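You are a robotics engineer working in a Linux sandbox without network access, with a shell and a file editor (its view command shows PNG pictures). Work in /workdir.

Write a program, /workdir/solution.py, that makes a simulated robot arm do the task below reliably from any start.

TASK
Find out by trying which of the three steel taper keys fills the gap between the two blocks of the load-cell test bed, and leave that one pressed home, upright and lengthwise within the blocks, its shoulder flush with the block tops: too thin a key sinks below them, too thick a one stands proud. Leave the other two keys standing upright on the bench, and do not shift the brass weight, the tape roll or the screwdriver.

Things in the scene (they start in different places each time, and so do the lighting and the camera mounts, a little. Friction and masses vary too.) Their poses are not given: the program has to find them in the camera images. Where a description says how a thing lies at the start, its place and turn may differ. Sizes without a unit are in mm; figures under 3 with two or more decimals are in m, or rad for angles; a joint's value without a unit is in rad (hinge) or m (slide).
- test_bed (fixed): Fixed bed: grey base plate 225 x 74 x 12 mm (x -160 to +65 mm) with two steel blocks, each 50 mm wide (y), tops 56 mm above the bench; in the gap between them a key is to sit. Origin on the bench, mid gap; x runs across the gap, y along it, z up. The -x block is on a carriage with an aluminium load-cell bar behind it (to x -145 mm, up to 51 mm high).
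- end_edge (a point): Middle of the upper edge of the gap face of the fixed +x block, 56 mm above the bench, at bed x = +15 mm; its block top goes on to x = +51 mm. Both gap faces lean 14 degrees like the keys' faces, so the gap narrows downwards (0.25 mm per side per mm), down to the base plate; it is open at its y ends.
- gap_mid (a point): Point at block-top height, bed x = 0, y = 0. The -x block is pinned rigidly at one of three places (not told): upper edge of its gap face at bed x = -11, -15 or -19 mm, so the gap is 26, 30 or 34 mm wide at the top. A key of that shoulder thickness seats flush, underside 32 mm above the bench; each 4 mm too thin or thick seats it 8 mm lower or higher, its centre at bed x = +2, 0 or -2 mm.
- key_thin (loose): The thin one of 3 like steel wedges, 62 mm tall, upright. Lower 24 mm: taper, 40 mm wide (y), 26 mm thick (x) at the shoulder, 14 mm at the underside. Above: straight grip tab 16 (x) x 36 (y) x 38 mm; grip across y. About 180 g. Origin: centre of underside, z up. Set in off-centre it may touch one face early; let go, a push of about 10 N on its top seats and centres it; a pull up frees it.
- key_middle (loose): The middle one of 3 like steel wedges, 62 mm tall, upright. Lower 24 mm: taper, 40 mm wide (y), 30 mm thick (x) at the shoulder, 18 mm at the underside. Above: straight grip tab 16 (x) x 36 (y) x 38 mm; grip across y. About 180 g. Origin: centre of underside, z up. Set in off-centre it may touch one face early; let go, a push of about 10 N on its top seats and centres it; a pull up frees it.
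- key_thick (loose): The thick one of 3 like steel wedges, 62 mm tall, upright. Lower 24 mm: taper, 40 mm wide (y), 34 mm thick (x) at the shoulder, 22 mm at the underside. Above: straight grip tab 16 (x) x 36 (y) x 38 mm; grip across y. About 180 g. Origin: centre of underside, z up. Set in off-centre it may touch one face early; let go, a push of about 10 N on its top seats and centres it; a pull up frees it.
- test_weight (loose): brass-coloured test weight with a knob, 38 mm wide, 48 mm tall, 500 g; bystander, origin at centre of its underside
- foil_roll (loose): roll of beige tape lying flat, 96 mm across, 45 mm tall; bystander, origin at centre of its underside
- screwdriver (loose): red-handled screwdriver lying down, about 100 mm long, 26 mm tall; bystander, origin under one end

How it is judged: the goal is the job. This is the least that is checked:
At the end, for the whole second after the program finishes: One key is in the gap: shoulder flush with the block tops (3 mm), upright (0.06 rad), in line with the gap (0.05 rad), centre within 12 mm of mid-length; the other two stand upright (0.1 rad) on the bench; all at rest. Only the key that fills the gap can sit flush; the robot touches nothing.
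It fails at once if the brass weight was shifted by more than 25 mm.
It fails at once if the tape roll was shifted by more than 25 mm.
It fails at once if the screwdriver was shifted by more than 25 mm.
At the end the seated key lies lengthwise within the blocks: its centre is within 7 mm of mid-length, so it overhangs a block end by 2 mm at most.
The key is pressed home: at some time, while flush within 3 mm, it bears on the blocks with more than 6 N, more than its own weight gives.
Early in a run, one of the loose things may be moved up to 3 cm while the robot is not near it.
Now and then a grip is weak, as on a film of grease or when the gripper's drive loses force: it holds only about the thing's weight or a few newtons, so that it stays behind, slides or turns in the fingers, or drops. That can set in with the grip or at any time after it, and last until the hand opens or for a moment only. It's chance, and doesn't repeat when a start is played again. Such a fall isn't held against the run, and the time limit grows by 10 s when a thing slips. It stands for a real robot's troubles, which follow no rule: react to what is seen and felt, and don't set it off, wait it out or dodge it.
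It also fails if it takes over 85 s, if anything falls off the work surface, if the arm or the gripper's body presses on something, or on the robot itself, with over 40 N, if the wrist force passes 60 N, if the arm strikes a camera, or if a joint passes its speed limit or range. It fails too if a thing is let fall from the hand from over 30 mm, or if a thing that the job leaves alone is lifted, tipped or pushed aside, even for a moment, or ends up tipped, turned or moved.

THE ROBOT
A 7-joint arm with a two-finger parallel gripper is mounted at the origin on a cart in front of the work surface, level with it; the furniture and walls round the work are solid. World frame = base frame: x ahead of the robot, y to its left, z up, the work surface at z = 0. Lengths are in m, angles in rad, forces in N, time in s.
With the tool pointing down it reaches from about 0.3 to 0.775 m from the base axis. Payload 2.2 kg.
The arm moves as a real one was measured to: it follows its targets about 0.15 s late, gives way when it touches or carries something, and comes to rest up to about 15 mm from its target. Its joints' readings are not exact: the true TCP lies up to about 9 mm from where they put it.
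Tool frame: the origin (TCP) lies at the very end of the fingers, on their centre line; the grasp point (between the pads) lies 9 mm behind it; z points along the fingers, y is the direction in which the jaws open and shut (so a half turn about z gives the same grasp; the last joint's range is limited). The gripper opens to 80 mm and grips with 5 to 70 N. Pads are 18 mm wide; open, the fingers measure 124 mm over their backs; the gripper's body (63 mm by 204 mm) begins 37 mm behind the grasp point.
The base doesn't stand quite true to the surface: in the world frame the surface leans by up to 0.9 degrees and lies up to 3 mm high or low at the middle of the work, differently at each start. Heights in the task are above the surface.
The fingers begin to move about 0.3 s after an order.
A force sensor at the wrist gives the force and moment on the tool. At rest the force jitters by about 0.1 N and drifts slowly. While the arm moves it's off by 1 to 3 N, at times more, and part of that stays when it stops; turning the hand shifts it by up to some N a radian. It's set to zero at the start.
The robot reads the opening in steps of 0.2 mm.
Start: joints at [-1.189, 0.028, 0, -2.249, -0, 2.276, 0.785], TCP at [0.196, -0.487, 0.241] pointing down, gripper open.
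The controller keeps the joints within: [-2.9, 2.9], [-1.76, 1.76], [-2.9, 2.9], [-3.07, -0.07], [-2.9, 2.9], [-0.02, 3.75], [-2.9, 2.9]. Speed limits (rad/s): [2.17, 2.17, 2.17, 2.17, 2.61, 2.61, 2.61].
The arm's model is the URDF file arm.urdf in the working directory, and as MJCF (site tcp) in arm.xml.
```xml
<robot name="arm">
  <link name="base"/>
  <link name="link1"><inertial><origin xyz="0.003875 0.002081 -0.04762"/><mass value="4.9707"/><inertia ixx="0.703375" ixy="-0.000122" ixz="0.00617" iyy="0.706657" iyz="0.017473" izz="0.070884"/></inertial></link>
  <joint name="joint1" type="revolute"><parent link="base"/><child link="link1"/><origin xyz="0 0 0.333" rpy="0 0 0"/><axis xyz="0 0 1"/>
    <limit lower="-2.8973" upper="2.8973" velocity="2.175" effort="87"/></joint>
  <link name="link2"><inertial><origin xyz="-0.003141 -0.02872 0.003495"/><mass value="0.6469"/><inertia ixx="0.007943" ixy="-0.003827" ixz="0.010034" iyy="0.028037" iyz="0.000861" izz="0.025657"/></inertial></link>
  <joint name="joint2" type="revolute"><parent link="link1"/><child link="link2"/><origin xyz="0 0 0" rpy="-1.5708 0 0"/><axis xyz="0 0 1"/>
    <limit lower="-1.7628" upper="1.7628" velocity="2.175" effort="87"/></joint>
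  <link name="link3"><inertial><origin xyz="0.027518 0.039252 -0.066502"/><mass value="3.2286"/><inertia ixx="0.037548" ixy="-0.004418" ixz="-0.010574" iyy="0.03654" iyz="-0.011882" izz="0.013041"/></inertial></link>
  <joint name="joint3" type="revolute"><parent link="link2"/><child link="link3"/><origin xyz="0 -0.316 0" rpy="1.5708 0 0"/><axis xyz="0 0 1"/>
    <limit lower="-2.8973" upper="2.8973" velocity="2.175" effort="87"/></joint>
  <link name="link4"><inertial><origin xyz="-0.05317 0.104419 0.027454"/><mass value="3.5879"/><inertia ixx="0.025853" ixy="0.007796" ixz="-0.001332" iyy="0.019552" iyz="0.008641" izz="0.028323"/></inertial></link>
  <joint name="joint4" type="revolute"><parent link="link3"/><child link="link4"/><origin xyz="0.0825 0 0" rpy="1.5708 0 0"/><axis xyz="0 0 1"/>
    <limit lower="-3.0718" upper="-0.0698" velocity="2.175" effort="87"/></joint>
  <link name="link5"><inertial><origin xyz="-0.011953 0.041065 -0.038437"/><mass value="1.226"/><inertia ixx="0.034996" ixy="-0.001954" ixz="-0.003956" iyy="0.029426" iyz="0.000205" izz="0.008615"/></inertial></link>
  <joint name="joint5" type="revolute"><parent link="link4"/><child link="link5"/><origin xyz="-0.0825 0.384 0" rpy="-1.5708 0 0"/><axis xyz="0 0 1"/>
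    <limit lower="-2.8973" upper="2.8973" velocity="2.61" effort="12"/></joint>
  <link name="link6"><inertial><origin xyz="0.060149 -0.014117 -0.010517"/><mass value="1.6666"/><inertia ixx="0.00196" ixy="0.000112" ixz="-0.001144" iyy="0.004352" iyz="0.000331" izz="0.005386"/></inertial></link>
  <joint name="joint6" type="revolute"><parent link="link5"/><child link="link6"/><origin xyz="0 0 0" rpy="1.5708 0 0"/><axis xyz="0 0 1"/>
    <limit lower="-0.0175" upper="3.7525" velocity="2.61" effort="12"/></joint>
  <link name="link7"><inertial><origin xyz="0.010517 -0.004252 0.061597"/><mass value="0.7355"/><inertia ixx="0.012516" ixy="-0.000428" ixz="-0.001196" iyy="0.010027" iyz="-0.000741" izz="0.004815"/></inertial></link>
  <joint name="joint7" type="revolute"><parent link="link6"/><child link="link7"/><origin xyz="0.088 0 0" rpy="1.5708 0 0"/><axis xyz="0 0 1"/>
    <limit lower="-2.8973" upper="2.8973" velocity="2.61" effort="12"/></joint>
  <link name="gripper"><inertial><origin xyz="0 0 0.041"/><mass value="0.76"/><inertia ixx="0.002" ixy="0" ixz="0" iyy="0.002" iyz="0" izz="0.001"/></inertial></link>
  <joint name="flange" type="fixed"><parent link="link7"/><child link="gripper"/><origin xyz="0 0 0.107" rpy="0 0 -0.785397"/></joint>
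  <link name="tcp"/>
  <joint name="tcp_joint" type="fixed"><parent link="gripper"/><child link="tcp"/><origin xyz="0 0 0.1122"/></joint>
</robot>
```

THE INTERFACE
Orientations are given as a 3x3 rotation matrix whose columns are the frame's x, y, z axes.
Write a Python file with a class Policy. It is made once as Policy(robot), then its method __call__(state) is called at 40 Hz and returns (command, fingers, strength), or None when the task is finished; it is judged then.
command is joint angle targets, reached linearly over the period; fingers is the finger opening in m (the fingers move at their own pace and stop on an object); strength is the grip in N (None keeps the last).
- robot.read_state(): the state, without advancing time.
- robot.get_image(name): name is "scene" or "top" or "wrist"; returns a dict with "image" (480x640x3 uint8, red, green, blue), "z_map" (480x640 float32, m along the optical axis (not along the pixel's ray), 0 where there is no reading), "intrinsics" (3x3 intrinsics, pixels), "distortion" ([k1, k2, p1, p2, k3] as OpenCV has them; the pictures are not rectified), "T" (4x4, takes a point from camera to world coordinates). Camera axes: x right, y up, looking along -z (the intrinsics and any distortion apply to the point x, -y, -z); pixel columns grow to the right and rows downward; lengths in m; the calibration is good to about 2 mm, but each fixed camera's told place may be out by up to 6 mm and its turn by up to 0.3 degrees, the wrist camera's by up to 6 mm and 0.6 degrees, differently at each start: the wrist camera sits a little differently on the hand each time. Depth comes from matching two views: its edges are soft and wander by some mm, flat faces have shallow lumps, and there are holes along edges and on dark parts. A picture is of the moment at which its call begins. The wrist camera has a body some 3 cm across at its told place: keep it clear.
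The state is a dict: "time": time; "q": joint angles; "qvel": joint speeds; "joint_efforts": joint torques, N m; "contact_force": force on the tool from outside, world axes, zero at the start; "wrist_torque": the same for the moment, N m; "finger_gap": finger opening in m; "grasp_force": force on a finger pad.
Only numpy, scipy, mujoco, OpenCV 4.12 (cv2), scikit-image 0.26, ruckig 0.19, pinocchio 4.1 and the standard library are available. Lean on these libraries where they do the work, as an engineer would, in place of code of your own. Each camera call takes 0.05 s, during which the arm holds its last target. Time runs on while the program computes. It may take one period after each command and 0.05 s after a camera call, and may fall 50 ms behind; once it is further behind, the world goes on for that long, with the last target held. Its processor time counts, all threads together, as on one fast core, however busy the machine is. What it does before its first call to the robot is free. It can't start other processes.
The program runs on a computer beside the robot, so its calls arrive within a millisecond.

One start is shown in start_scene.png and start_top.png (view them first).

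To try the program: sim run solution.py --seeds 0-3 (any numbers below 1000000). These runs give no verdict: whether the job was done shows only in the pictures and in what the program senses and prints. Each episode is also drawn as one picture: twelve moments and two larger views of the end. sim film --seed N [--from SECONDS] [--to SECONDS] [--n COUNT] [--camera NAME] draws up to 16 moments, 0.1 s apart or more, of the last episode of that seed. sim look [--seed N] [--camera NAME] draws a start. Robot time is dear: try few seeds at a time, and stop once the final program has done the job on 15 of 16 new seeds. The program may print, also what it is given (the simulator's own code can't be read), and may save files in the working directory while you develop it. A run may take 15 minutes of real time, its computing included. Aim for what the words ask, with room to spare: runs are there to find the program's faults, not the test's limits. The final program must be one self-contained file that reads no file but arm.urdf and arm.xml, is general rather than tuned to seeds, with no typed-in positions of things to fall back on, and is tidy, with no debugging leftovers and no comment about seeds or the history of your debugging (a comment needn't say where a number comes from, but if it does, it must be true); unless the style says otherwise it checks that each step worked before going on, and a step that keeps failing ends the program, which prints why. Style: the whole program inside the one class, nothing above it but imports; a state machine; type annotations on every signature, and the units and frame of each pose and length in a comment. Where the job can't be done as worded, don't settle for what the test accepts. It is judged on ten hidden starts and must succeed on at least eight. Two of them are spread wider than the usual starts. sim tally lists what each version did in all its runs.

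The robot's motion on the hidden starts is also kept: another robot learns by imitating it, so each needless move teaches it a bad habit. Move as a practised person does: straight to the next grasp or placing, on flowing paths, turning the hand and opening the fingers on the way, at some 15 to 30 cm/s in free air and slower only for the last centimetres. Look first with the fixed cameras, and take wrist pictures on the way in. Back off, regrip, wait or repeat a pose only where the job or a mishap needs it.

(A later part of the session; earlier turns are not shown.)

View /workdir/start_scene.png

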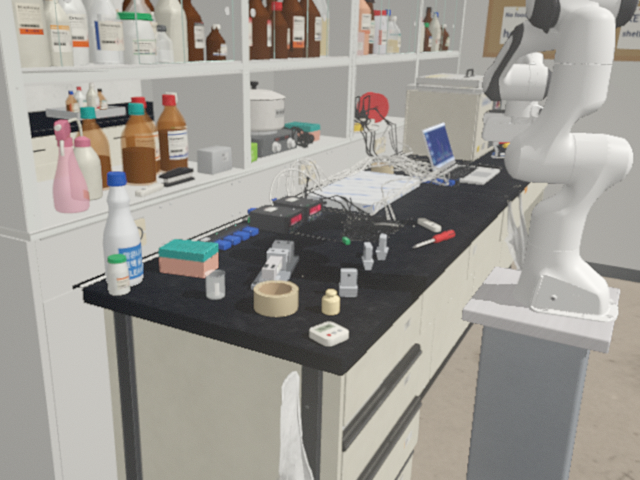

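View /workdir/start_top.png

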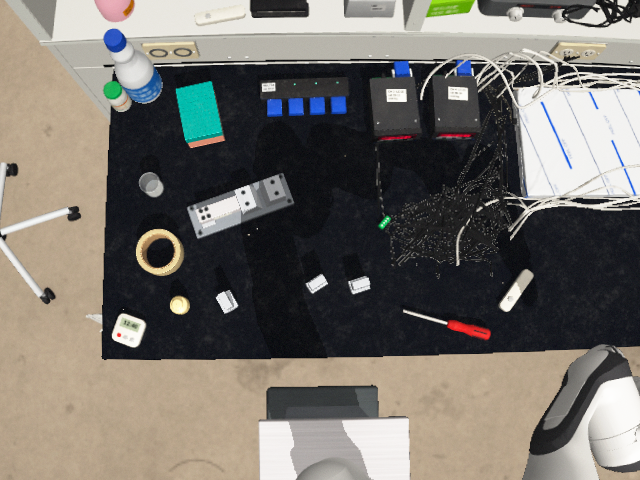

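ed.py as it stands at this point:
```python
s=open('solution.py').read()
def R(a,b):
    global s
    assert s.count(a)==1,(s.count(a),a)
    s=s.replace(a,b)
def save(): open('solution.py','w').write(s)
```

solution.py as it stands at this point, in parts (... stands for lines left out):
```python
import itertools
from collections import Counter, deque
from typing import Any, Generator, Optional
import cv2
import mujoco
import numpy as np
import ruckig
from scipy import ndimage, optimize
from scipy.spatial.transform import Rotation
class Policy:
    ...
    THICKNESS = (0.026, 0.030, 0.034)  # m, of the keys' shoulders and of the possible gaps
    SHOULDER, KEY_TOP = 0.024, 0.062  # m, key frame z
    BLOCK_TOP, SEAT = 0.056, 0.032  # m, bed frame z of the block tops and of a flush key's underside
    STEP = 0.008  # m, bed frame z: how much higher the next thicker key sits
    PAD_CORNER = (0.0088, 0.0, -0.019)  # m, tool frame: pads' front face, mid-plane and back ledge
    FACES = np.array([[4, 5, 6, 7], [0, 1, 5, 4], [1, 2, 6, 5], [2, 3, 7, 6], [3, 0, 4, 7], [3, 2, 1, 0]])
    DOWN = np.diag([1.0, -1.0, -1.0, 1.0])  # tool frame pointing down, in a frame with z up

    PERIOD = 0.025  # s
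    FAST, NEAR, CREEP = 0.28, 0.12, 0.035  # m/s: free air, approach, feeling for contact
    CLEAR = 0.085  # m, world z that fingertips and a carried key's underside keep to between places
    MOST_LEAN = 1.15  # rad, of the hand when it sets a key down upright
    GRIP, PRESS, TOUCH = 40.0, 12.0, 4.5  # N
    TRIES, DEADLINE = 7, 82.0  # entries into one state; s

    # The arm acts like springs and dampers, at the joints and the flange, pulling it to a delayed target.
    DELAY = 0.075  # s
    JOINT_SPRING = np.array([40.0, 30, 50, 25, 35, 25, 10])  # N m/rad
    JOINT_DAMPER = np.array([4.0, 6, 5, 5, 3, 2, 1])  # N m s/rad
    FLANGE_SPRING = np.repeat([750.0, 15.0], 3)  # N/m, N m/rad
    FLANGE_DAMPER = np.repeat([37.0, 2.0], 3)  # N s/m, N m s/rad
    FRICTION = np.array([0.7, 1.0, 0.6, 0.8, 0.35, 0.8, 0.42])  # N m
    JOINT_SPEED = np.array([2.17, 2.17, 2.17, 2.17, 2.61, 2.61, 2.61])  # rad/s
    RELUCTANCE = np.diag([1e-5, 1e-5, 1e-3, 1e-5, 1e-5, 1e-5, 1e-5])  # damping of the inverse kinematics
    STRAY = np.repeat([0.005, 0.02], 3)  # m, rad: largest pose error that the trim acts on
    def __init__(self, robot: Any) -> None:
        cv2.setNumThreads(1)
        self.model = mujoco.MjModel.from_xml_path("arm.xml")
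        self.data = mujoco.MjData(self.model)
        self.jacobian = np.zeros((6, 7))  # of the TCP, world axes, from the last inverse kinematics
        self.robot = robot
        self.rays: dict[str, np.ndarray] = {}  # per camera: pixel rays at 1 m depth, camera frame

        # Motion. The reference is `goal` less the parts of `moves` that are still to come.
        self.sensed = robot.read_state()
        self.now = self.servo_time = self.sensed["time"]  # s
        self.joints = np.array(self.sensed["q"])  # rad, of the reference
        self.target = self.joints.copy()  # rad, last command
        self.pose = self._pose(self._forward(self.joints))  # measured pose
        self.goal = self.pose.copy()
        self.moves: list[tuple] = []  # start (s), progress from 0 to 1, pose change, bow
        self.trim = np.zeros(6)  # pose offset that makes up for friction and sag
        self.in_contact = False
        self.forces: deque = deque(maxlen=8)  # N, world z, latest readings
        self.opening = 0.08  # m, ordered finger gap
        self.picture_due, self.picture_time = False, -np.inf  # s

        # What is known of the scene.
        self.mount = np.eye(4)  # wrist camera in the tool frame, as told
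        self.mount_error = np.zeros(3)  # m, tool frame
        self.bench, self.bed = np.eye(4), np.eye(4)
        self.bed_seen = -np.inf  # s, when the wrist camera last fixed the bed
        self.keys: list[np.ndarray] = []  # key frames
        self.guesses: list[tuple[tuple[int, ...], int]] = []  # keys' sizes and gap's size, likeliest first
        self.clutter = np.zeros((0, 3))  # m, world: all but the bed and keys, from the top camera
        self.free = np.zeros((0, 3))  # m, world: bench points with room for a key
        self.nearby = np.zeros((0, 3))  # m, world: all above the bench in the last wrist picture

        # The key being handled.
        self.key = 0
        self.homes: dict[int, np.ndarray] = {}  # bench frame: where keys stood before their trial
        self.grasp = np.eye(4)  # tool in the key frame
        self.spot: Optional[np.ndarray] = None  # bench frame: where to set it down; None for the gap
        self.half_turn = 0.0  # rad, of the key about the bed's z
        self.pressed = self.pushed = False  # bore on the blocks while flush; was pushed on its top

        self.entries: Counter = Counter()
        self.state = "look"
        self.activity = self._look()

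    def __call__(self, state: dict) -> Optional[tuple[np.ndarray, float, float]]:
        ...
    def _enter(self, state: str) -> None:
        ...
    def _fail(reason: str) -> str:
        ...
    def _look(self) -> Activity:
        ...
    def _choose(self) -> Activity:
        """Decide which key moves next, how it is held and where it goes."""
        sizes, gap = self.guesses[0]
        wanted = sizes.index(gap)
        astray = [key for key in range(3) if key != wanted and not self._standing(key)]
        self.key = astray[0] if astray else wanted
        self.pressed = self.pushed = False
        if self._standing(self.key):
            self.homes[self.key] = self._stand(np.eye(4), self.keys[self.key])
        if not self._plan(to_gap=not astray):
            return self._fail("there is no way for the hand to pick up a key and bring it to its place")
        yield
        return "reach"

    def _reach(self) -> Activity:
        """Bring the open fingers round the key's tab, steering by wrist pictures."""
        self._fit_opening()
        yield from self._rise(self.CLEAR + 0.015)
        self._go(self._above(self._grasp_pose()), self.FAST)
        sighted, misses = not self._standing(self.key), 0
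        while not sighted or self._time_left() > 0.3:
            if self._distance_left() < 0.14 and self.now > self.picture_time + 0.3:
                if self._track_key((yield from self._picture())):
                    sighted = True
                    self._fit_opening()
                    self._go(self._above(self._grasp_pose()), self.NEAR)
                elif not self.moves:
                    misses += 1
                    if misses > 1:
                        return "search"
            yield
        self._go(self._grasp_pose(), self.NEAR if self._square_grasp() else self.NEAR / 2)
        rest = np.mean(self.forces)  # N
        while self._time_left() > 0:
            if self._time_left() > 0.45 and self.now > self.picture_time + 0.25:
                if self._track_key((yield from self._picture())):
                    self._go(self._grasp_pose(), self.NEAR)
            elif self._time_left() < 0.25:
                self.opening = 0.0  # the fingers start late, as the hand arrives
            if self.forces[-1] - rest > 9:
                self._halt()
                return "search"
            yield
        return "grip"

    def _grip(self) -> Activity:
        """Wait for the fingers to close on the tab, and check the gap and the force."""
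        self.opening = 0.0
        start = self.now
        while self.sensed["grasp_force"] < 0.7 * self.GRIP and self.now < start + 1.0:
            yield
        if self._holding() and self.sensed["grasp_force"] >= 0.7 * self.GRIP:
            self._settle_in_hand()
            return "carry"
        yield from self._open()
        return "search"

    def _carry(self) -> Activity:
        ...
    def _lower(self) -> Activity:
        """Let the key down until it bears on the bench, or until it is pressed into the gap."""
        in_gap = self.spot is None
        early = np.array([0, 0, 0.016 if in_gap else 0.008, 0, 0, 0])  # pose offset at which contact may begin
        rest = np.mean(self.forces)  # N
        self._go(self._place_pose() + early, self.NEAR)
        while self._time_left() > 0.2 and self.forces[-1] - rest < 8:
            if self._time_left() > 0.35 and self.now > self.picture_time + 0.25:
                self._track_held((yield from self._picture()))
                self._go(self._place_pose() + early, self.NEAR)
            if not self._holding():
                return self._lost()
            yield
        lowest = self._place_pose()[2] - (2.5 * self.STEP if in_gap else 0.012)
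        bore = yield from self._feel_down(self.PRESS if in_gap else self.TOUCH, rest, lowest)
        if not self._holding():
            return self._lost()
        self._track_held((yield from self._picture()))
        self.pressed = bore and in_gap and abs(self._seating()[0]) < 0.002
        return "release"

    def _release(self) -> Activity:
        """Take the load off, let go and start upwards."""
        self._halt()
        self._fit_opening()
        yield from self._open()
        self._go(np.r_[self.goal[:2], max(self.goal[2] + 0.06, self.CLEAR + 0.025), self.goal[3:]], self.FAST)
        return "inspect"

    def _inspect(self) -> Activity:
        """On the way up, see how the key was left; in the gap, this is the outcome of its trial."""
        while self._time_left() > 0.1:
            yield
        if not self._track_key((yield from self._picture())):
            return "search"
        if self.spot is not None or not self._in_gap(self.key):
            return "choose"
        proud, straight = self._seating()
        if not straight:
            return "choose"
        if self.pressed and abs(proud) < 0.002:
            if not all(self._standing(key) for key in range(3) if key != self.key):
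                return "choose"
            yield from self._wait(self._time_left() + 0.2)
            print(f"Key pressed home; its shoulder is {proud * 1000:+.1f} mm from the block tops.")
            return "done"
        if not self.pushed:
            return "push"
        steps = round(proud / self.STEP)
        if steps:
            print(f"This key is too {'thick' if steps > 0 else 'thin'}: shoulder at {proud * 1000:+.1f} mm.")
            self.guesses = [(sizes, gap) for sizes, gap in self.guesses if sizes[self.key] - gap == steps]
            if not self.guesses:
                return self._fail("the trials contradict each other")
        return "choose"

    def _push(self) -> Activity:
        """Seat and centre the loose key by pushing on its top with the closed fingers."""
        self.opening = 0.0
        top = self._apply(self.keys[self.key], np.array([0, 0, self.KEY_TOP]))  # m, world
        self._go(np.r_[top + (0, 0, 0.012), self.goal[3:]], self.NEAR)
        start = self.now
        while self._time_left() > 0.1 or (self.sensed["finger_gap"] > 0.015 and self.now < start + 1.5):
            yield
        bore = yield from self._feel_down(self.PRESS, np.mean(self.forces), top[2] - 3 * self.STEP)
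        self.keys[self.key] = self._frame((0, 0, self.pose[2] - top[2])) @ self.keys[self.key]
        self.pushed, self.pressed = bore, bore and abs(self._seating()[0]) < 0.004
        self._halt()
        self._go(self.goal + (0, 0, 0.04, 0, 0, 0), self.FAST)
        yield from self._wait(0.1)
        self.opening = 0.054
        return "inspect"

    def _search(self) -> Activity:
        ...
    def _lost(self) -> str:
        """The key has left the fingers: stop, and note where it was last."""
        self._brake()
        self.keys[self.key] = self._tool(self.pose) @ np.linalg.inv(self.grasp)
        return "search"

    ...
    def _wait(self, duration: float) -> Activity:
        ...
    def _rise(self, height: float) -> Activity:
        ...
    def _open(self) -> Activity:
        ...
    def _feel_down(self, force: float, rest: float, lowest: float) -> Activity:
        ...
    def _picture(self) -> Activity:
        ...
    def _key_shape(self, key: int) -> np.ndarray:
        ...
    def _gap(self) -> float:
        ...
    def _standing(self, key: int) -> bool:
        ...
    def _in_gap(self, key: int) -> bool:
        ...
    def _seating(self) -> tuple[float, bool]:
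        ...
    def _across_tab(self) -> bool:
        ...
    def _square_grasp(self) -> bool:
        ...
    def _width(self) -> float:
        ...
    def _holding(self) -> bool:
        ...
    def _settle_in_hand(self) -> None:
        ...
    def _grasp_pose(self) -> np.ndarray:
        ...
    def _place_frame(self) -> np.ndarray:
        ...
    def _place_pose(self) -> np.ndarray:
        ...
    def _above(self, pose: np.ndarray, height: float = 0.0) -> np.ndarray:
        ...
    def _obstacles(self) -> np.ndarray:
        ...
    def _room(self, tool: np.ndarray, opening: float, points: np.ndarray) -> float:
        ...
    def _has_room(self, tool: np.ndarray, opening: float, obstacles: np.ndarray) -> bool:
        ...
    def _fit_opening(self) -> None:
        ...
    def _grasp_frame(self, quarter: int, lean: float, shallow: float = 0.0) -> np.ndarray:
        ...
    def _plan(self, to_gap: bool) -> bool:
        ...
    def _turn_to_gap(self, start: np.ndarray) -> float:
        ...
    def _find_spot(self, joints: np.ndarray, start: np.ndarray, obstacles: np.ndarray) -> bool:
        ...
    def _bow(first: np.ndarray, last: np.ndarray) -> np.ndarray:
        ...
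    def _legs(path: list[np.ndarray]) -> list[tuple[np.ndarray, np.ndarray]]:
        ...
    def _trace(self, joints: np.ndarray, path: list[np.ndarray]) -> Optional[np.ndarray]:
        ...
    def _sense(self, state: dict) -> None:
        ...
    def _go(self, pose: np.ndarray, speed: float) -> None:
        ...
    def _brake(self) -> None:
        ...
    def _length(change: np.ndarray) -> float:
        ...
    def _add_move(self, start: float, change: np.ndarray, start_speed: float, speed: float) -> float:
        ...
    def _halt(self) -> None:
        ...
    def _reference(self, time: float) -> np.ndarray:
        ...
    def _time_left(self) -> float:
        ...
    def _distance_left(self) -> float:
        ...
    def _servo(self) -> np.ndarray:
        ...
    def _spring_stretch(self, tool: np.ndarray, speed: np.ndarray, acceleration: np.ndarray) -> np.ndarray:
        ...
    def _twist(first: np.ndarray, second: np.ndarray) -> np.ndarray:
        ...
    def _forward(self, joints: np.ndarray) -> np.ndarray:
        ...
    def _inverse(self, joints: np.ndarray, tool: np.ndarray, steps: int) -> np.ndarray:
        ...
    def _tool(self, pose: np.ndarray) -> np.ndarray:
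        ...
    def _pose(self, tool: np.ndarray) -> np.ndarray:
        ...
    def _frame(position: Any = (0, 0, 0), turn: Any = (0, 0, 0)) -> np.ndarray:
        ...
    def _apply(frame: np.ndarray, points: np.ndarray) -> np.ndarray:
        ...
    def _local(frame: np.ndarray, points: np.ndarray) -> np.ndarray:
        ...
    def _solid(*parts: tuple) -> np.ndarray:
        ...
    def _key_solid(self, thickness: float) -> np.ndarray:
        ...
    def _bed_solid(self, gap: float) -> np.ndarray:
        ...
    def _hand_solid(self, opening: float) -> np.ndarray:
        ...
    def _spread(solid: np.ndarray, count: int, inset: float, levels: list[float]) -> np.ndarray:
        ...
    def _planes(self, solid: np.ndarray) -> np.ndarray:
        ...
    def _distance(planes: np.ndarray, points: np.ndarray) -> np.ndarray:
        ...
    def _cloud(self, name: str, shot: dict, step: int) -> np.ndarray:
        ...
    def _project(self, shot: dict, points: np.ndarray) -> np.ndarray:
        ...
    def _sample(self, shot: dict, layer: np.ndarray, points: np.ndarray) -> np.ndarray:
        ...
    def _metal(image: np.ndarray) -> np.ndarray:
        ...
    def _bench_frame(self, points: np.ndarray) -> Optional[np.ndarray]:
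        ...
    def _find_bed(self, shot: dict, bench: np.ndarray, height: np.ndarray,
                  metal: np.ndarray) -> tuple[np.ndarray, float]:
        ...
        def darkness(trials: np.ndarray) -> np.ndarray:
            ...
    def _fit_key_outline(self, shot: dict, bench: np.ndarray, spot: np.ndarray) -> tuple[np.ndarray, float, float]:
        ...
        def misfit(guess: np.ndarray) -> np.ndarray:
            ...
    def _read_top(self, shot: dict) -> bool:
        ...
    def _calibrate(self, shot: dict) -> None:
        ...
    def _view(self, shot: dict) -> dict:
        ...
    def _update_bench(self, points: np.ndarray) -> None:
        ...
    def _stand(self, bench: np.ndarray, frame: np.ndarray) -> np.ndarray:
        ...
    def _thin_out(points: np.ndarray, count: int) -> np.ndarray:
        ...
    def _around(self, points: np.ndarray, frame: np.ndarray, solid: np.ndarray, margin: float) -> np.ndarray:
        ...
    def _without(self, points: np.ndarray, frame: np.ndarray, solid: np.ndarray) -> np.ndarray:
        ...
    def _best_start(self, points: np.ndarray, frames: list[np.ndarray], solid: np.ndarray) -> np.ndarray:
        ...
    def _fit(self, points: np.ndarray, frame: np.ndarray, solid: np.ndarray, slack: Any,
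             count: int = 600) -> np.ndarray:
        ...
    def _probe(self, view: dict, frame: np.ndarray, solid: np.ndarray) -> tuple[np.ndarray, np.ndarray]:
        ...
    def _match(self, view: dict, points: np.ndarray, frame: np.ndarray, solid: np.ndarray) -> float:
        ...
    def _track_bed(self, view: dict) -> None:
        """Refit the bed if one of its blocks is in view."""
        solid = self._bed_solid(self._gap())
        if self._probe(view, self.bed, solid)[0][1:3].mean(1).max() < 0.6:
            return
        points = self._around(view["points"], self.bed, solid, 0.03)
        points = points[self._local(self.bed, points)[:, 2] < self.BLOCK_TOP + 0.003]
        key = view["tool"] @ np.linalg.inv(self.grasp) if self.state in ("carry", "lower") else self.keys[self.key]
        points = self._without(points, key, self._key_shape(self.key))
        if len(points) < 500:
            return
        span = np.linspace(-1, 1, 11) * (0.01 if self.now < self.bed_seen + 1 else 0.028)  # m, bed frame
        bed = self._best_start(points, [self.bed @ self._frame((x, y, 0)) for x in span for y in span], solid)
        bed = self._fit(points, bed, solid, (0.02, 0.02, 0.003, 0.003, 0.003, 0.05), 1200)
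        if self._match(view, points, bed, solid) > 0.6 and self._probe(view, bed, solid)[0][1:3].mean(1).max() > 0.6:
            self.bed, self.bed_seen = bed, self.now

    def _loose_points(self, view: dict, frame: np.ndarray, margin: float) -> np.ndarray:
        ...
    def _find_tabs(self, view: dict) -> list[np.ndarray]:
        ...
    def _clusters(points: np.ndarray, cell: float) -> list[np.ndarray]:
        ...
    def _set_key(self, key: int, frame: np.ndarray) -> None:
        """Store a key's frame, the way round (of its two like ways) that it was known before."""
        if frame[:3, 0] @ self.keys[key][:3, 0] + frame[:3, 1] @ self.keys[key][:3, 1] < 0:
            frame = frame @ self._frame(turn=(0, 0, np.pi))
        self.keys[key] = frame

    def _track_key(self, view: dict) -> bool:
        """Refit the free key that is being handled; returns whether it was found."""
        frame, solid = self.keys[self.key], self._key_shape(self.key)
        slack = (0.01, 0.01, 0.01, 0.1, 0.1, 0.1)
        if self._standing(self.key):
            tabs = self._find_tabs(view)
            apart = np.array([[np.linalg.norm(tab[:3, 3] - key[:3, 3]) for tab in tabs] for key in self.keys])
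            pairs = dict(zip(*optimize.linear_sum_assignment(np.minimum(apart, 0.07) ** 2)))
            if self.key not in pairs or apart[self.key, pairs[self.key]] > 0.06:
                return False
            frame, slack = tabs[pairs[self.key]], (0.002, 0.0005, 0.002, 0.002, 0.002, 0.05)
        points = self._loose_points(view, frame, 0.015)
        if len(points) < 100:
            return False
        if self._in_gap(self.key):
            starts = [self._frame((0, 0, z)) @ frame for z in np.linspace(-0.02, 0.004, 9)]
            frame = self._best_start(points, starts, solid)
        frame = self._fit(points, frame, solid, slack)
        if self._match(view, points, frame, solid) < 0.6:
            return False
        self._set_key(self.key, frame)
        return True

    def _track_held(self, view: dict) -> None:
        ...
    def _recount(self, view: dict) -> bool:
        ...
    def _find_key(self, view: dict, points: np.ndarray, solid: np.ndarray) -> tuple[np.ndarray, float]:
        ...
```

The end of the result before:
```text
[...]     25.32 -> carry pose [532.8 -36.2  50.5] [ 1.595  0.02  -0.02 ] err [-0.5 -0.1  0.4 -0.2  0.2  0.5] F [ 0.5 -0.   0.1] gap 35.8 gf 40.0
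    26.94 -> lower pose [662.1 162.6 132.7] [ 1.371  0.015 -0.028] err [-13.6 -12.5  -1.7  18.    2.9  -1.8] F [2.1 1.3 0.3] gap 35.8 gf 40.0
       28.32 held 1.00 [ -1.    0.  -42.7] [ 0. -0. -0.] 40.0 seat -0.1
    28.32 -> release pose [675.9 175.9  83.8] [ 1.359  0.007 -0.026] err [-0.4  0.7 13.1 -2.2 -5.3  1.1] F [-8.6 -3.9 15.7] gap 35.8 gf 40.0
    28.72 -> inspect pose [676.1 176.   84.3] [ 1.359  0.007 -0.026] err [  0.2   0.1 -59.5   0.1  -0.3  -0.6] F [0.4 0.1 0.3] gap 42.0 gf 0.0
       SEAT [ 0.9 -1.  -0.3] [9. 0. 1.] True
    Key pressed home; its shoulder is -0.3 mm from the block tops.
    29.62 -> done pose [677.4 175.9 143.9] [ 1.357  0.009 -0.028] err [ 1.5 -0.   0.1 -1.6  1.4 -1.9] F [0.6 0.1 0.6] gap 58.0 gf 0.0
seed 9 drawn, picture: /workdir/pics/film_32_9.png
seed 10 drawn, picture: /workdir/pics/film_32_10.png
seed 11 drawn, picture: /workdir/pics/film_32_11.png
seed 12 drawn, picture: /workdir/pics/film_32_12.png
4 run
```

```bash
cd /workdir; sim film --seed 11 --from 5 --to 20 --n 16 --camera top
```

```bash
cd /workdir; python - <<'E'
import ed
from ed import R,save
R("TRIES, DEADLINE = 7, 82.0","TRIES, DEADLINE = 10, 82.0")
R('''        self.pressed = self.pushed = False
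        if self._standing(self.key):
''','''        if not astray and not self.pushed and self._in_gap(wanted) and self._seating()[1]:
            self.spot = None
            return "push"
        if self._standing(self.key):
''')
R('''        if self._holding() and self.sensed["grasp_force"] >= 0.7 * self.GRIP:
            self._settle_in_hand()
            return "carry"
        yield from self._open()
        return "search"
''','''        on_key = self._holding()
        if on_key and self.sensed["grasp_force"] >= 0.7 * self.GRIP:
            self._settle_in_hand()
            self.pressed = self.pushed = False
            return "carry"
        print("The grip is weak." if on_key else "The fingers missed the key.")
        yield from self._open()
        return "grip" if on_key else "search"
''')
R('''        self.pressed = bore and in_gap and abs(self._seating()[0]) < 0.002
        return "release"
''','''        self._halt()
        if in_gap and not self._in_gap(self.key):
            print("The key missed the gap.")
            return "carry"
        self.pressed = bore and in_gap and abs(self._seating()[0]) < 0.002
        return "release"
''')
R('''        """Take the load off, let go and start upwards."""
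        self._halt()
''','''        """Let go and start upwards."""
''')
R("self._go(np.r_[top + (0, 0, 0.012), self.goal[3:]], self.NEAR)","self._go(np.r_[top + (0, 0, 0.012), self.goal[3], 0, 0], self.FAST)")
R('''        self._brake()
''','''        print("The key slipped out of the fingers.")
        self._brake()
        self.pressed = self.pushed = False
''')
R('''            print(f"Key pressed home; its shoulder is {proud * 1000:+.1f} mm from the block tops.")
''','''            along = self._local(self.bed, self.keys[self.key][:3, 3])[1]  # m, bed frame y
            print(f"Key pressed home: shoulder {proud * 1000:+.1f} mm from the block tops, "
                  f"centre {along * 1000:+.1f} mm from mid-length.")
''')
R('''            self.bed, self.bed_seen = bed, self.now
''','''            if self.bed_seen < 0:
                self._anchor((bed - self.bed)[:3, 3] * (1, 1, 0))
            self.bed, self.bed_seen = bed, self.now

    def _anchor(self, shift: np.ndarray) -> None:
        """Shift (m, world) all that only the top camera has seen, as the fixed bed was found to be shifted."""
        self.clutter, self.free = self.clutter + shift, self.free + shift
        for key in {0, 1, 2} - self.keys_seen:
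            self.keys[key] = self._frame(shift) @ self.keys[key]
''')
R('''        self.keys[key] = frame

''','''        self.keys[key] = frame
        self.keys_seen.add(key)

''')
R('''# key frames
''','''# key frames
        self.keys_seen: set[int] = set()  # those that the wrist camera has fixed
''')
R('''            pairs = dict(zip(*optimize.linear_sum_assignment(np.minimum(apart, 0.07) ** 2)))
            if self.key not in pairs or apart[self.key, pairs[self.key]] > 0.06:
                return False
            frame, slack = tabs[pairs[self.key]], (0.002, 0.0005, 0.002, 0.002, 0.002, 0.05)
''','''            pairs = {key: tabs[tab] for key, tab in zip(*optimize.linear_sum_assignment(np.minimum(apart, 0.07) ** 2))
                     if apart[key, tab] < 0.06 and self._standing(key)}
            for key in pairs.keys() - {self.key}:
                self._set_key(key, pairs[key])
            if self.key not in pairs:
                return False
            frame, slack = pairs[self.key], (0.002, 0.0005, 0.002, 0.002, 0.002, 0.05)
''')
save()
E
sed -n 1,420p solution.py
```

```text
picture: /workdir/pics/part_0_11.png
```

```text
import itertools
from collections import Counter, deque
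from typing import Any, Generator, Optional

import cv2
import mujoco
import numpy as np
import ruckig
from scipy import ndimage, optimize
from scipy.spatial.transform import Rotation


class Policy:
    """Seats the taper key that fills the gap of the load-cell test bed.

    The top camera suggests which key to try first. The trial decides: the key is pressed
    into the gap and the wrist camera measures its shoulder against the block tops. A key
    that sinks or stands proud goes back to the bench and the next one is tried.

    A state is a generator that yields once per control period and returns the next state:

        look -> choose -> reach -> grip -> carry -> lower -> release -> inspect -> done
        inspect -> push -> inspect    the key is not known to be pressed home
        inspect -> choose             wrong key, or badly placed
        any mishap -> search -> choose

    Units are m, rad, N and s. A "frame" is a 4x4 matrix, in the world unless a comment says
    otherwise. A "pose" is the TCP's world x, y, z and its yaw, pitch, roll from pointing down.
    The key and bed frames have their origins at the underside, z up, x across the gap.
    """

    Activity = Generator[None, None, Any]

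    THICKNESS = (0.026, 0.030, 0.034)  # m, of the keys' shoulders and of the possible gaps
    SHOULDER, KEY_TOP = 0.024, 0.062  # m, key frame z
    BLOCK_TOP, SEAT = 0.056, 0.032  # m, bed frame z of the block tops and of a flush key's underside
    STEP = 0.008  # m, bed frame z: how much higher the next thicker key sits
    PAD_CORNER = (0.0088, 0.0, -0.019)  # m, tool frame: pads' front face, mid-plane and back ledge
    FACES = np.array([[4, 5, 6, 7], [0, 1, 5, 4], [1, 2, 6, 5], [2, 3, 7, 6], [3, 0, 4, 7], [3, 2, 1, 0]])
    DOWN = np.diag([1.0, -1.0, -1.0, 1.0])  # tool frame pointing down, in a frame with z up

    PERIOD = 0.025  # s
    FAST, NEAR, CREEP = 0.28, 0.12, 0.035  # m/s: free air, approach, feeling for contact
    CLEAR = 0.085  # m, world z that fingertips and a carried key's underside keep to between places
    MOST_LEAN = 1.15  # rad, of the hand when it sets a key down upright
    GRIP, PRESS, TOUCH = 40.0, 12.0, 4.5  # N
    TRIES, DEADLINE = 10, 82.0  # entries into one state; s

    # The arm acts like springs and dampers, at the joints and the flange, pulling it to a delayed target.
    DELAY = 0.075  # s
    JOINT_SPRING = np.array([40.0, 30, 50, 25, 35, 25, 10])  # N m/rad
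    JOINT_DAMPER = np.array([4.0, 6, 5, 5, 3, 2, 1])  # N m s/rad
    FLANGE_SPRING = np.repeat([750.0, 15.0], 3)  # N/m, N m/rad
    FLANGE_DAMPER = np.repeat([37.0, 2.0], 3)  # N s/m, N m s/rad
    FRICTION = np.array([0.7, 1.0, 0.6, 0.8, 0.35, 0.8, 0.42])  # N m
    JOINT_SPEED = np.array([2.17, 2.17, 2.17, 2.17, 2.61, 2.61, 2.61])  # rad/s
    RELUCTANCE = np.diag([1e-5, 1e-5, 1e-3, 1e-5, 1e-5, 1e-5, 1e-5])  # damping of the inverse kinematics
    STRAY = np.repeat([0.005, 0.02], 3)  # m, rad: largest pose error that the trim acts on

    def __init__(self, robot: Any) -> None:
        cv2.setNumThreads(1)
        self.model = mujoco.MjModel.from_xml_path("arm.xml")
        self.data = mujoco.MjData(self.model)
        self.jacobian = np.zeros((6, 7))  # of the TCP, world axes, from the last inverse kinematics
        self.robot = robot
        self.rays: dict[str, np.ndarray] = {}  # per camera: pixel rays at 1 m depth, camera frame

        # Motion. The reference is `goal` less the parts of `moves` that are still to come.
        self.sensed = robot.read_state()
        self.now = self.servo_time = self.sensed["time"]  # s
        self.joints = np.array(self.sensed["q"])  # rad, of the reference
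        self.target = self.joints.copy()  # rad, last command
        self.pose = self._pose(self._forward(self.joints))  # measured pose
        self.goal = self.pose.copy()
        self.moves: list[tuple] = []  # start (s), progress from 0 to 1, pose change, bow
        self.trim = np.zeros(6)  # pose offset that makes up for friction and sag
        self.in_contact = False
        self.forces: deque = deque(maxlen=8)  # N, world z, latest readings
        self.opening = 0.08  # m, ordered finger gap
        self.picture_due, self.picture_time = False, -np.inf  # s

        # What is known of the scene.
        self.mount = np.eye(4)  # wrist camera in the tool frame, as told
        self.mount_error = np.zeros(3)  # m, tool frame
        self.bench, self.bed = np.eye(4), np.eye(4)
        self.bed_seen = -np.inf  # s, when the wrist camera last fixed the bed
        self.keys: list[np.ndarray] = []  # key frames
        self.keys_seen: set[int] = set()  # those that the wrist camera has fixed
        self.guesses: list[tuple[tuple[int, ...], int]] = []  # keys' sizes and gap's size, likeliest first
        self.clutter = np.zeros((0, 3))  # m, world: all but the bed and keys, from the top camera
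        self.free = np.zeros((0, 3))  # m, world: bench points with room for a key
        self.nearby = np.zeros((0, 3))  # m, world: all above the bench in the last wrist picture

        # The key being handled.
        self.key = 0
        self.homes: dict[int, np.ndarray] = {}  # bench frame: where keys stood before their trial
        self.grasp = np.eye(4)  # tool in the key frame
        self.spot: Optional[np.ndarray] = None  # bench frame: where to set it down; None for the gap
        self.half_turn = 0.0  # rad, of the key about the bed's z
        self.pressed = self.pushed = False  # bore on the blocks while flush; was pushed on its top

        self.entries: Counter = Counter()
        self.state = "look"
        self.activity = self._look()

    def __call__(self, state: dict) -> Optional[tuple[np.ndarray, float, float]]:
        self._sense(state)
        self.forces.append(state["contact_force"][2])
        while self.state not in ("done", "failed"):
            if self.now > self.DEADLINE:
                self.state = self._fail(f"out of time in step '{self.state}'")
                break
            try:
                next(self.activity)
            except StopIteration as finished:
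                self._enter(finished.value)
            else:
                self._sense(self.robot.read_state())
                return self._servo(), self.opening, self.GRIP
        return None

    def _enter(self, state: str) -> None:
        """Switch the state machine to `state`."""
        self.entries[state] += 1
        if self.entries[state] > self.TRIES:
            state = self._fail(f"step '{state}' was tried {self.TRIES} times without getting the job done")
        self.state = state
        if state not in ("done", "failed"):
            self.activity = getattr(self, "_" + state)()

    @staticmethod
    def _fail(reason: str) -> str:
        print("Giving up:", reason)
        return "failed"

    # ------------------------------------------------------------------ states

    def _look(self) -> Activity:
        """Find the bed and keys from above, and the wrist camera's true place from the fingers."""
        self._calibrate(self.robot.get_image("wrist"))
        for _ in range(4):
            if self._read_top(self.robot.get_image("top")):
                yield
                return "choose"
            yield from self._wait(0.3)
        return self._fail("the top camera does not show the test bed and three keys")

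    def _choose(self) -> Activity:
        """Decide which key moves next, how it is held and where it goes."""
        sizes, gap = self.guesses[0]
        wanted = sizes.index(gap)
        astray = [key for key in range(3) if key != wanted and not self._standing(key)]
        self.key = astray[0] if astray else wanted
        if not astray and not self.pushed and self._in_gap(wanted) and self._seating()[1]:
            self.spot = None
            return "push"
        if self._standing(self.key):
            self.homes[self.key] = self._stand(np.eye(4), self.keys[self.key])
        if not self._plan(to_gap=not astray):
            return self._fail("there is no way for the hand to pick up a key and bring it to its place")
        yield
        return "reach"

    def _reach(self) -> Activity:
        """Bring the open fingers round the key's tab, steering by wrist pictures."""
        self._fit_opening()
        yield from self._rise(self.CLEAR + 0.015)
        self._go(self._above(self._grasp_pose()), self.FAST)
        sighted, misses = not self._standing(self.key), 0
        while not sighted or self._time_left() > 0.3:
            if self._distance_left() < 0.14 and self.now > self.picture_time + 0.3:
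                if self._track_key((yield from self._picture())):
                    sighted = True
                    self._fit_opening()
                    self._go(self._above(self._grasp_pose()), self.NEAR)
                elif not self.moves:
                    misses += 1
                    if misses > 1:
                        return "search"
            yield
        self._go(self._grasp_pose(), self.NEAR if self._square_grasp() else self.NEAR / 2)
        rest = np.mean(self.forces)  # N
        while self._time_left() > 0:
            if self._time_left() > 0.45 and self.now > self.picture_time + 0.25:
                if self._track_key((yield from self._picture())):
                    self._go(self._grasp_pose(), self.NEAR)
            elif self._time_left() < 0.25:
                self.opening = 0.0  # the fingers start late, as the hand arrives
            if self.forces[-1] - rest > 9:
                self._halt()
                return "search"
            yield
        return "grip"

    def _grip(self) -> Activity:
        """Wait for the fingers to close on the tab, and check the gap and the force."""
        self.opening = 0.0
        start = self.now
        while self.sensed["grasp_force"] < 0.7 * self.GRIP and self.now < start + 1.0:
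            yield
        on_key = self._holding()
        if on_key and self.sensed["grasp_force"] >= 0.7 * self.GRIP:
            self._settle_in_hand()
            self.pressed = self.pushed = False
            return "carry"
        print("The grip is weak." if on_key else "The fingers missed the key.")
        yield from self._open()
        return "grip" if on_key else "search"

    def _carry(self) -> Activity:
        """Lift the key and take it to just above its place, watching it and the bed."""
        start = self.now
        height = self.CLEAR + (self.KEY_TOP - 0.02 if self._square_grasp() else 0.055)  # m, world z of the TCP
        self._go(np.r_[self.goal[:2], max(height, self.goal[2] + 0.04), self.goal[3:]], self.FAST)
        while self._reference(self.now)[2] < self.goal[2] - 0.03:
            if not self._holding():
                return self._lost()
            yield
        self._go(self._above(self._place_pose(), height), self.FAST)
        misses = 0
        while self._time_left() > 0.3 or (self.spot is None and self.bed_seen < max(start, self.now - 0.6)):
            if self.now > self.picture_time + 0.3:
                view = yield from self._picture()
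                self._track_held(view)
                self._go(self._above(self._place_pose(), height), self.NEAR)
                misses += not self.moves
                if misses > 5:
                    return self._fail("the wrist camera does not show the gap")
            if not self._holding():
                return self._lost()
            yield
        return "lower"

    def _lower(self) -> Activity:
        """Let the key down until it bears on the bench, or until it is pressed into the gap."""
        in_gap = self.spot is None
        early = np.array([0, 0, 0.016 if in_gap else 0.008, 0, 0, 0])  # pose offset at which contact may begin
        rest = np.mean(self.forces)  # N
        self._go(self._place_pose() + early, self.NEAR)
        while self._time_left() > 0.2 and self.forces[-1] - rest < 8:
            if self._time_left() > 0.35 and self.now > self.picture_time + 0.25:
                self._track_held((yield from self._picture()))
                self._go(self._place_pose() + early, self.NEAR)
            if not self._holding():
                return self._lost()
            yield
        lowest = self._place_pose()[2] - (2.5 * self.STEP if in_gap else 0.012)
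        bore = yield from self._feel_down(self.PRESS if in_gap else self.TOUCH, rest, lowest)
        if not self._holding():
            return self._lost()
        self._track_held((yield from self._picture()))
        self._halt()
        if in_gap and not self._in_gap(self.key):
            print("The key missed the gap.")
            return "carry"
        self.pressed = bore and in_gap and abs(self._seating()[0]) < 0.002
        return "release"

    def _release(self) -> Activity:
        """Let go and start upwards."""
        self._fit_opening()
        yield from self._open()
        self._go(np.r_[self.goal[:2], max(self.goal[2] + 0.06, self.CLEAR + 0.025), self.goal[3:]], self.FAST)
        return "inspect"

    def _inspect(self) -> Activity:
        """On the way up, see how the key was left; in the gap, this is the outcome of its trial."""
        while self._time_left() > 0.1:
            yield
        if not self._track_key((yield from self._picture())):
            return "search"
        if self.spot is not None or not self._in_gap(self.key):
            return "choose"
        proud, straight = self._seating()
        if not straight:
            return "choose"
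        if self.pressed and abs(proud) < 0.002:
            if not all(self._standing(key) for key in range(3) if key != self.key):
                return "choose"
            yield from self._wait(self._time_left() + 0.2)
            along = self._local(self.bed, self.keys[self.key][:3, 3])[1]  # m, bed frame y
            print(f"Key pressed home: shoulder {proud * 1000:+.1f} mm from the block tops, "
                  f"centre {along * 1000:+.1f} mm from mid-length.")
            return "done"
        if not self.pushed:
            return "push"
        steps = round(proud / self.STEP)
        if steps:
            print(f"This key is too {'thick' if steps > 0 else 'thin'}: shoulder at {proud * 1000:+.1f} mm.")
            self.guesses = [(sizes, gap) for sizes, gap in self.guesses if sizes[self.key] - gap == steps]
            if not self.guesses:
                return self._fail("the trials contradict each other")
        return "choose"

    def _push(self) -> Activity:
        """Seat and centre the loose key by pushing on its top with the closed fingers."""
        self.opening = 0.0
        top = self._apply(self.keys[self.key], np.array([0, 0, self.KEY_TOP]))  # m, world
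        self._go(np.r_[top + (0, 0, 0.012), self.goal[3], 0, 0], self.FAST)
        start = self.now
        while self._time_left() > 0.1 or (self.sensed["finger_gap"] > 0.015 and self.now < start + 1.5):
            yield
        bore = yield from self._feel_down(self.PRESS, np.mean(self.forces), top[2] - 3 * self.STEP)
        self.keys[self.key] = self._frame((0, 0, self.pose[2] - top[2])) @ self.keys[self.key]
        self.pushed, self.pressed = bore, bore and abs(self._seating()[0]) < 0.004
        self._halt()
        self._go(self.goal + (0, 0, 0.04, 0, 0, 0), self.FAST)
        yield from self._wait(0.1)
        self.opening = 0.054
        return "inspect"

    def _search(self) -> Activity:
        """Look down from higher and higher up until every key is accounted for."""
        self.opening = 0.07
        centre = self._apply(self.keys[self.key], np.array([0, 0, 0.03]))  # m, world
        yield from self._rise(self.CLEAR + 0.04)
        for height in (0.14, 0.24, 0.34):  # m, world z
            self._go(np.r_[centre[:2], height, self.goal[3], 0, 0], self.FAST)
            yield from self._wait(max(self._time_left() + 0.1, 0.5))
            if self._recount((yield from self._picture())):
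                return "choose"
        return self._fail("a key cannot be found again")

    def _lost(self) -> str:
        """The key has left the fingers: stop, and note where it was last."""
        print("The key slipped out of the fingers.")
        self._brake()
        self.pressed = self.pushed = False
        self.keys[self.key] = self._tool(self.pose) @ np.linalg.inv(self.grasp)
        return "search"

    # ------------------------------------------------------------------ steps shared by states

    def _wait(self, duration: float) -> Activity:
        end = self.now + duration
        while self.now < end:
            yield

    def _rise(self, height: float) -> Activity:
        """Start the TCP straight up to `height` (m, world z) and wait until it is nearly there."""
        if self.goal[2] < height:
            self._go(np.r_[self.goal[:2], height, self.goal[3:]], self.FAST)
        while self._reference(self.now)[2] < height - 0.02:
            yield

    def _open(self) -> Activity:
        """Open the fingers and wait until they are off the tab."""
        self.opening = max(self.opening, self._width() + 0.008)
        start = self.now
        while self.sensed["finger_gap"] < self._width() + 0.005 and self.now < start + 1.2:
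            yield

    def _feel_down(self, force: float, rest: float, lowest: float) -> Activity:
        """Creep down until the upward force is `force` above `rest` (N); returns whether it got there.

        Gives up when the TCP is below `lowest` (m, world z). Once touching, the arm is left
        to give way, so that a taper can centre itself.
        """
        self._go(self.goal - (0, 0, 0.09, 0, 0, 0), self.CREEP)
        while self.moves and self.pose[2] > lowest:
            load = min(self.forces[-1], self.forces[-2]) - rest
            if load > force:
                self.goal, self.moves = self._reference(self.now), []
                return True
            self.in_contact |= load > 3
            yield
        self._halt()
        return False

    def _picture(self) -> Activity:
        """Take a wrist picture, update the bench and bed from it, and return the view."""
        self.picture_due = True
        yield
        self.picture_due, self.picture_time = False, self.now
        view = self._view(self.robot.get_image("wrist"))
        self._track_bed(view)
        self._sense(self.robot.read_state())
        return view

    # ------------------------------------------------------------------ what is known

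    def _key_shape(self, key: int) -> np.ndarray:
        return self._key_solid(self.THICKNESS[self.guesses[0][0][key]])

    def _gap(self) -> float:
        """Believed width of the gap (m)."""
        return self.THICKNESS[self.guesses[0][1]]

    def _standing(self, key: int) -> bool:
        """Whether the key stands upright on the bench."""
        frame = self.keys[key]
        return bool(frame[2, 2] > np.cos(0.09) and abs(self._local(self.bench, frame[:3, 3])[2]) < 0.009)

    def _in_gap(self, key: int) -> bool:
        place = self._local(self.bed, self.keys[key][:3, 3])  # m, bed frame
        return bool((np.abs(place - (0, 0, self.SEAT)) < (0.012, 0.03, 0.023)).all())

    def _seating(self) -> tuple[float, bool]:
        """Height of the key's shoulder over the block tops (m), and whether it is straight and central."""
        frame = np.linalg.inv(self.bed) @ self.keys[self.key]  # key in the bed frame
        shoulder = self._apply(frame, np.array([0, 0, self.SHOULDER]))
        straight = frame[2, 2] > np.cos(0.045) and abs(frame[1, 0]) < 0.045 and abs(shoulder[1]) < 0.0045
        return float(shoulder[2] - self.BLOCK_TOP), bool(straight)

    def _across_tab(self) -> bool:
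        """Whether the jaws close along the key's y, as they should for a trial."""
        return bool(abs(self.grasp[1, 1]) > 0.7)

    def _square_grasp(self) -> bool:
        """Whether the key is held the usual way: across y, with the fingers along its axis."""
        return self._across_tab() and bool(self.grasp[2, 2] < -np.cos(0.3))

    def _width(self) -> float:
        """Finger gap (m) when the key is held."""
        if not self._across_tab():
            return 0.016
        return 0.036 if self._square_grasp() or self.grasp[2, 3] > 0.03 else 0.04

    def _holding(self) -> bool:
        return abs(self.sensed["finger_gap"] - self._width() - 0.001) < 0.005
```

View /workdir/pics/part_0_11.png

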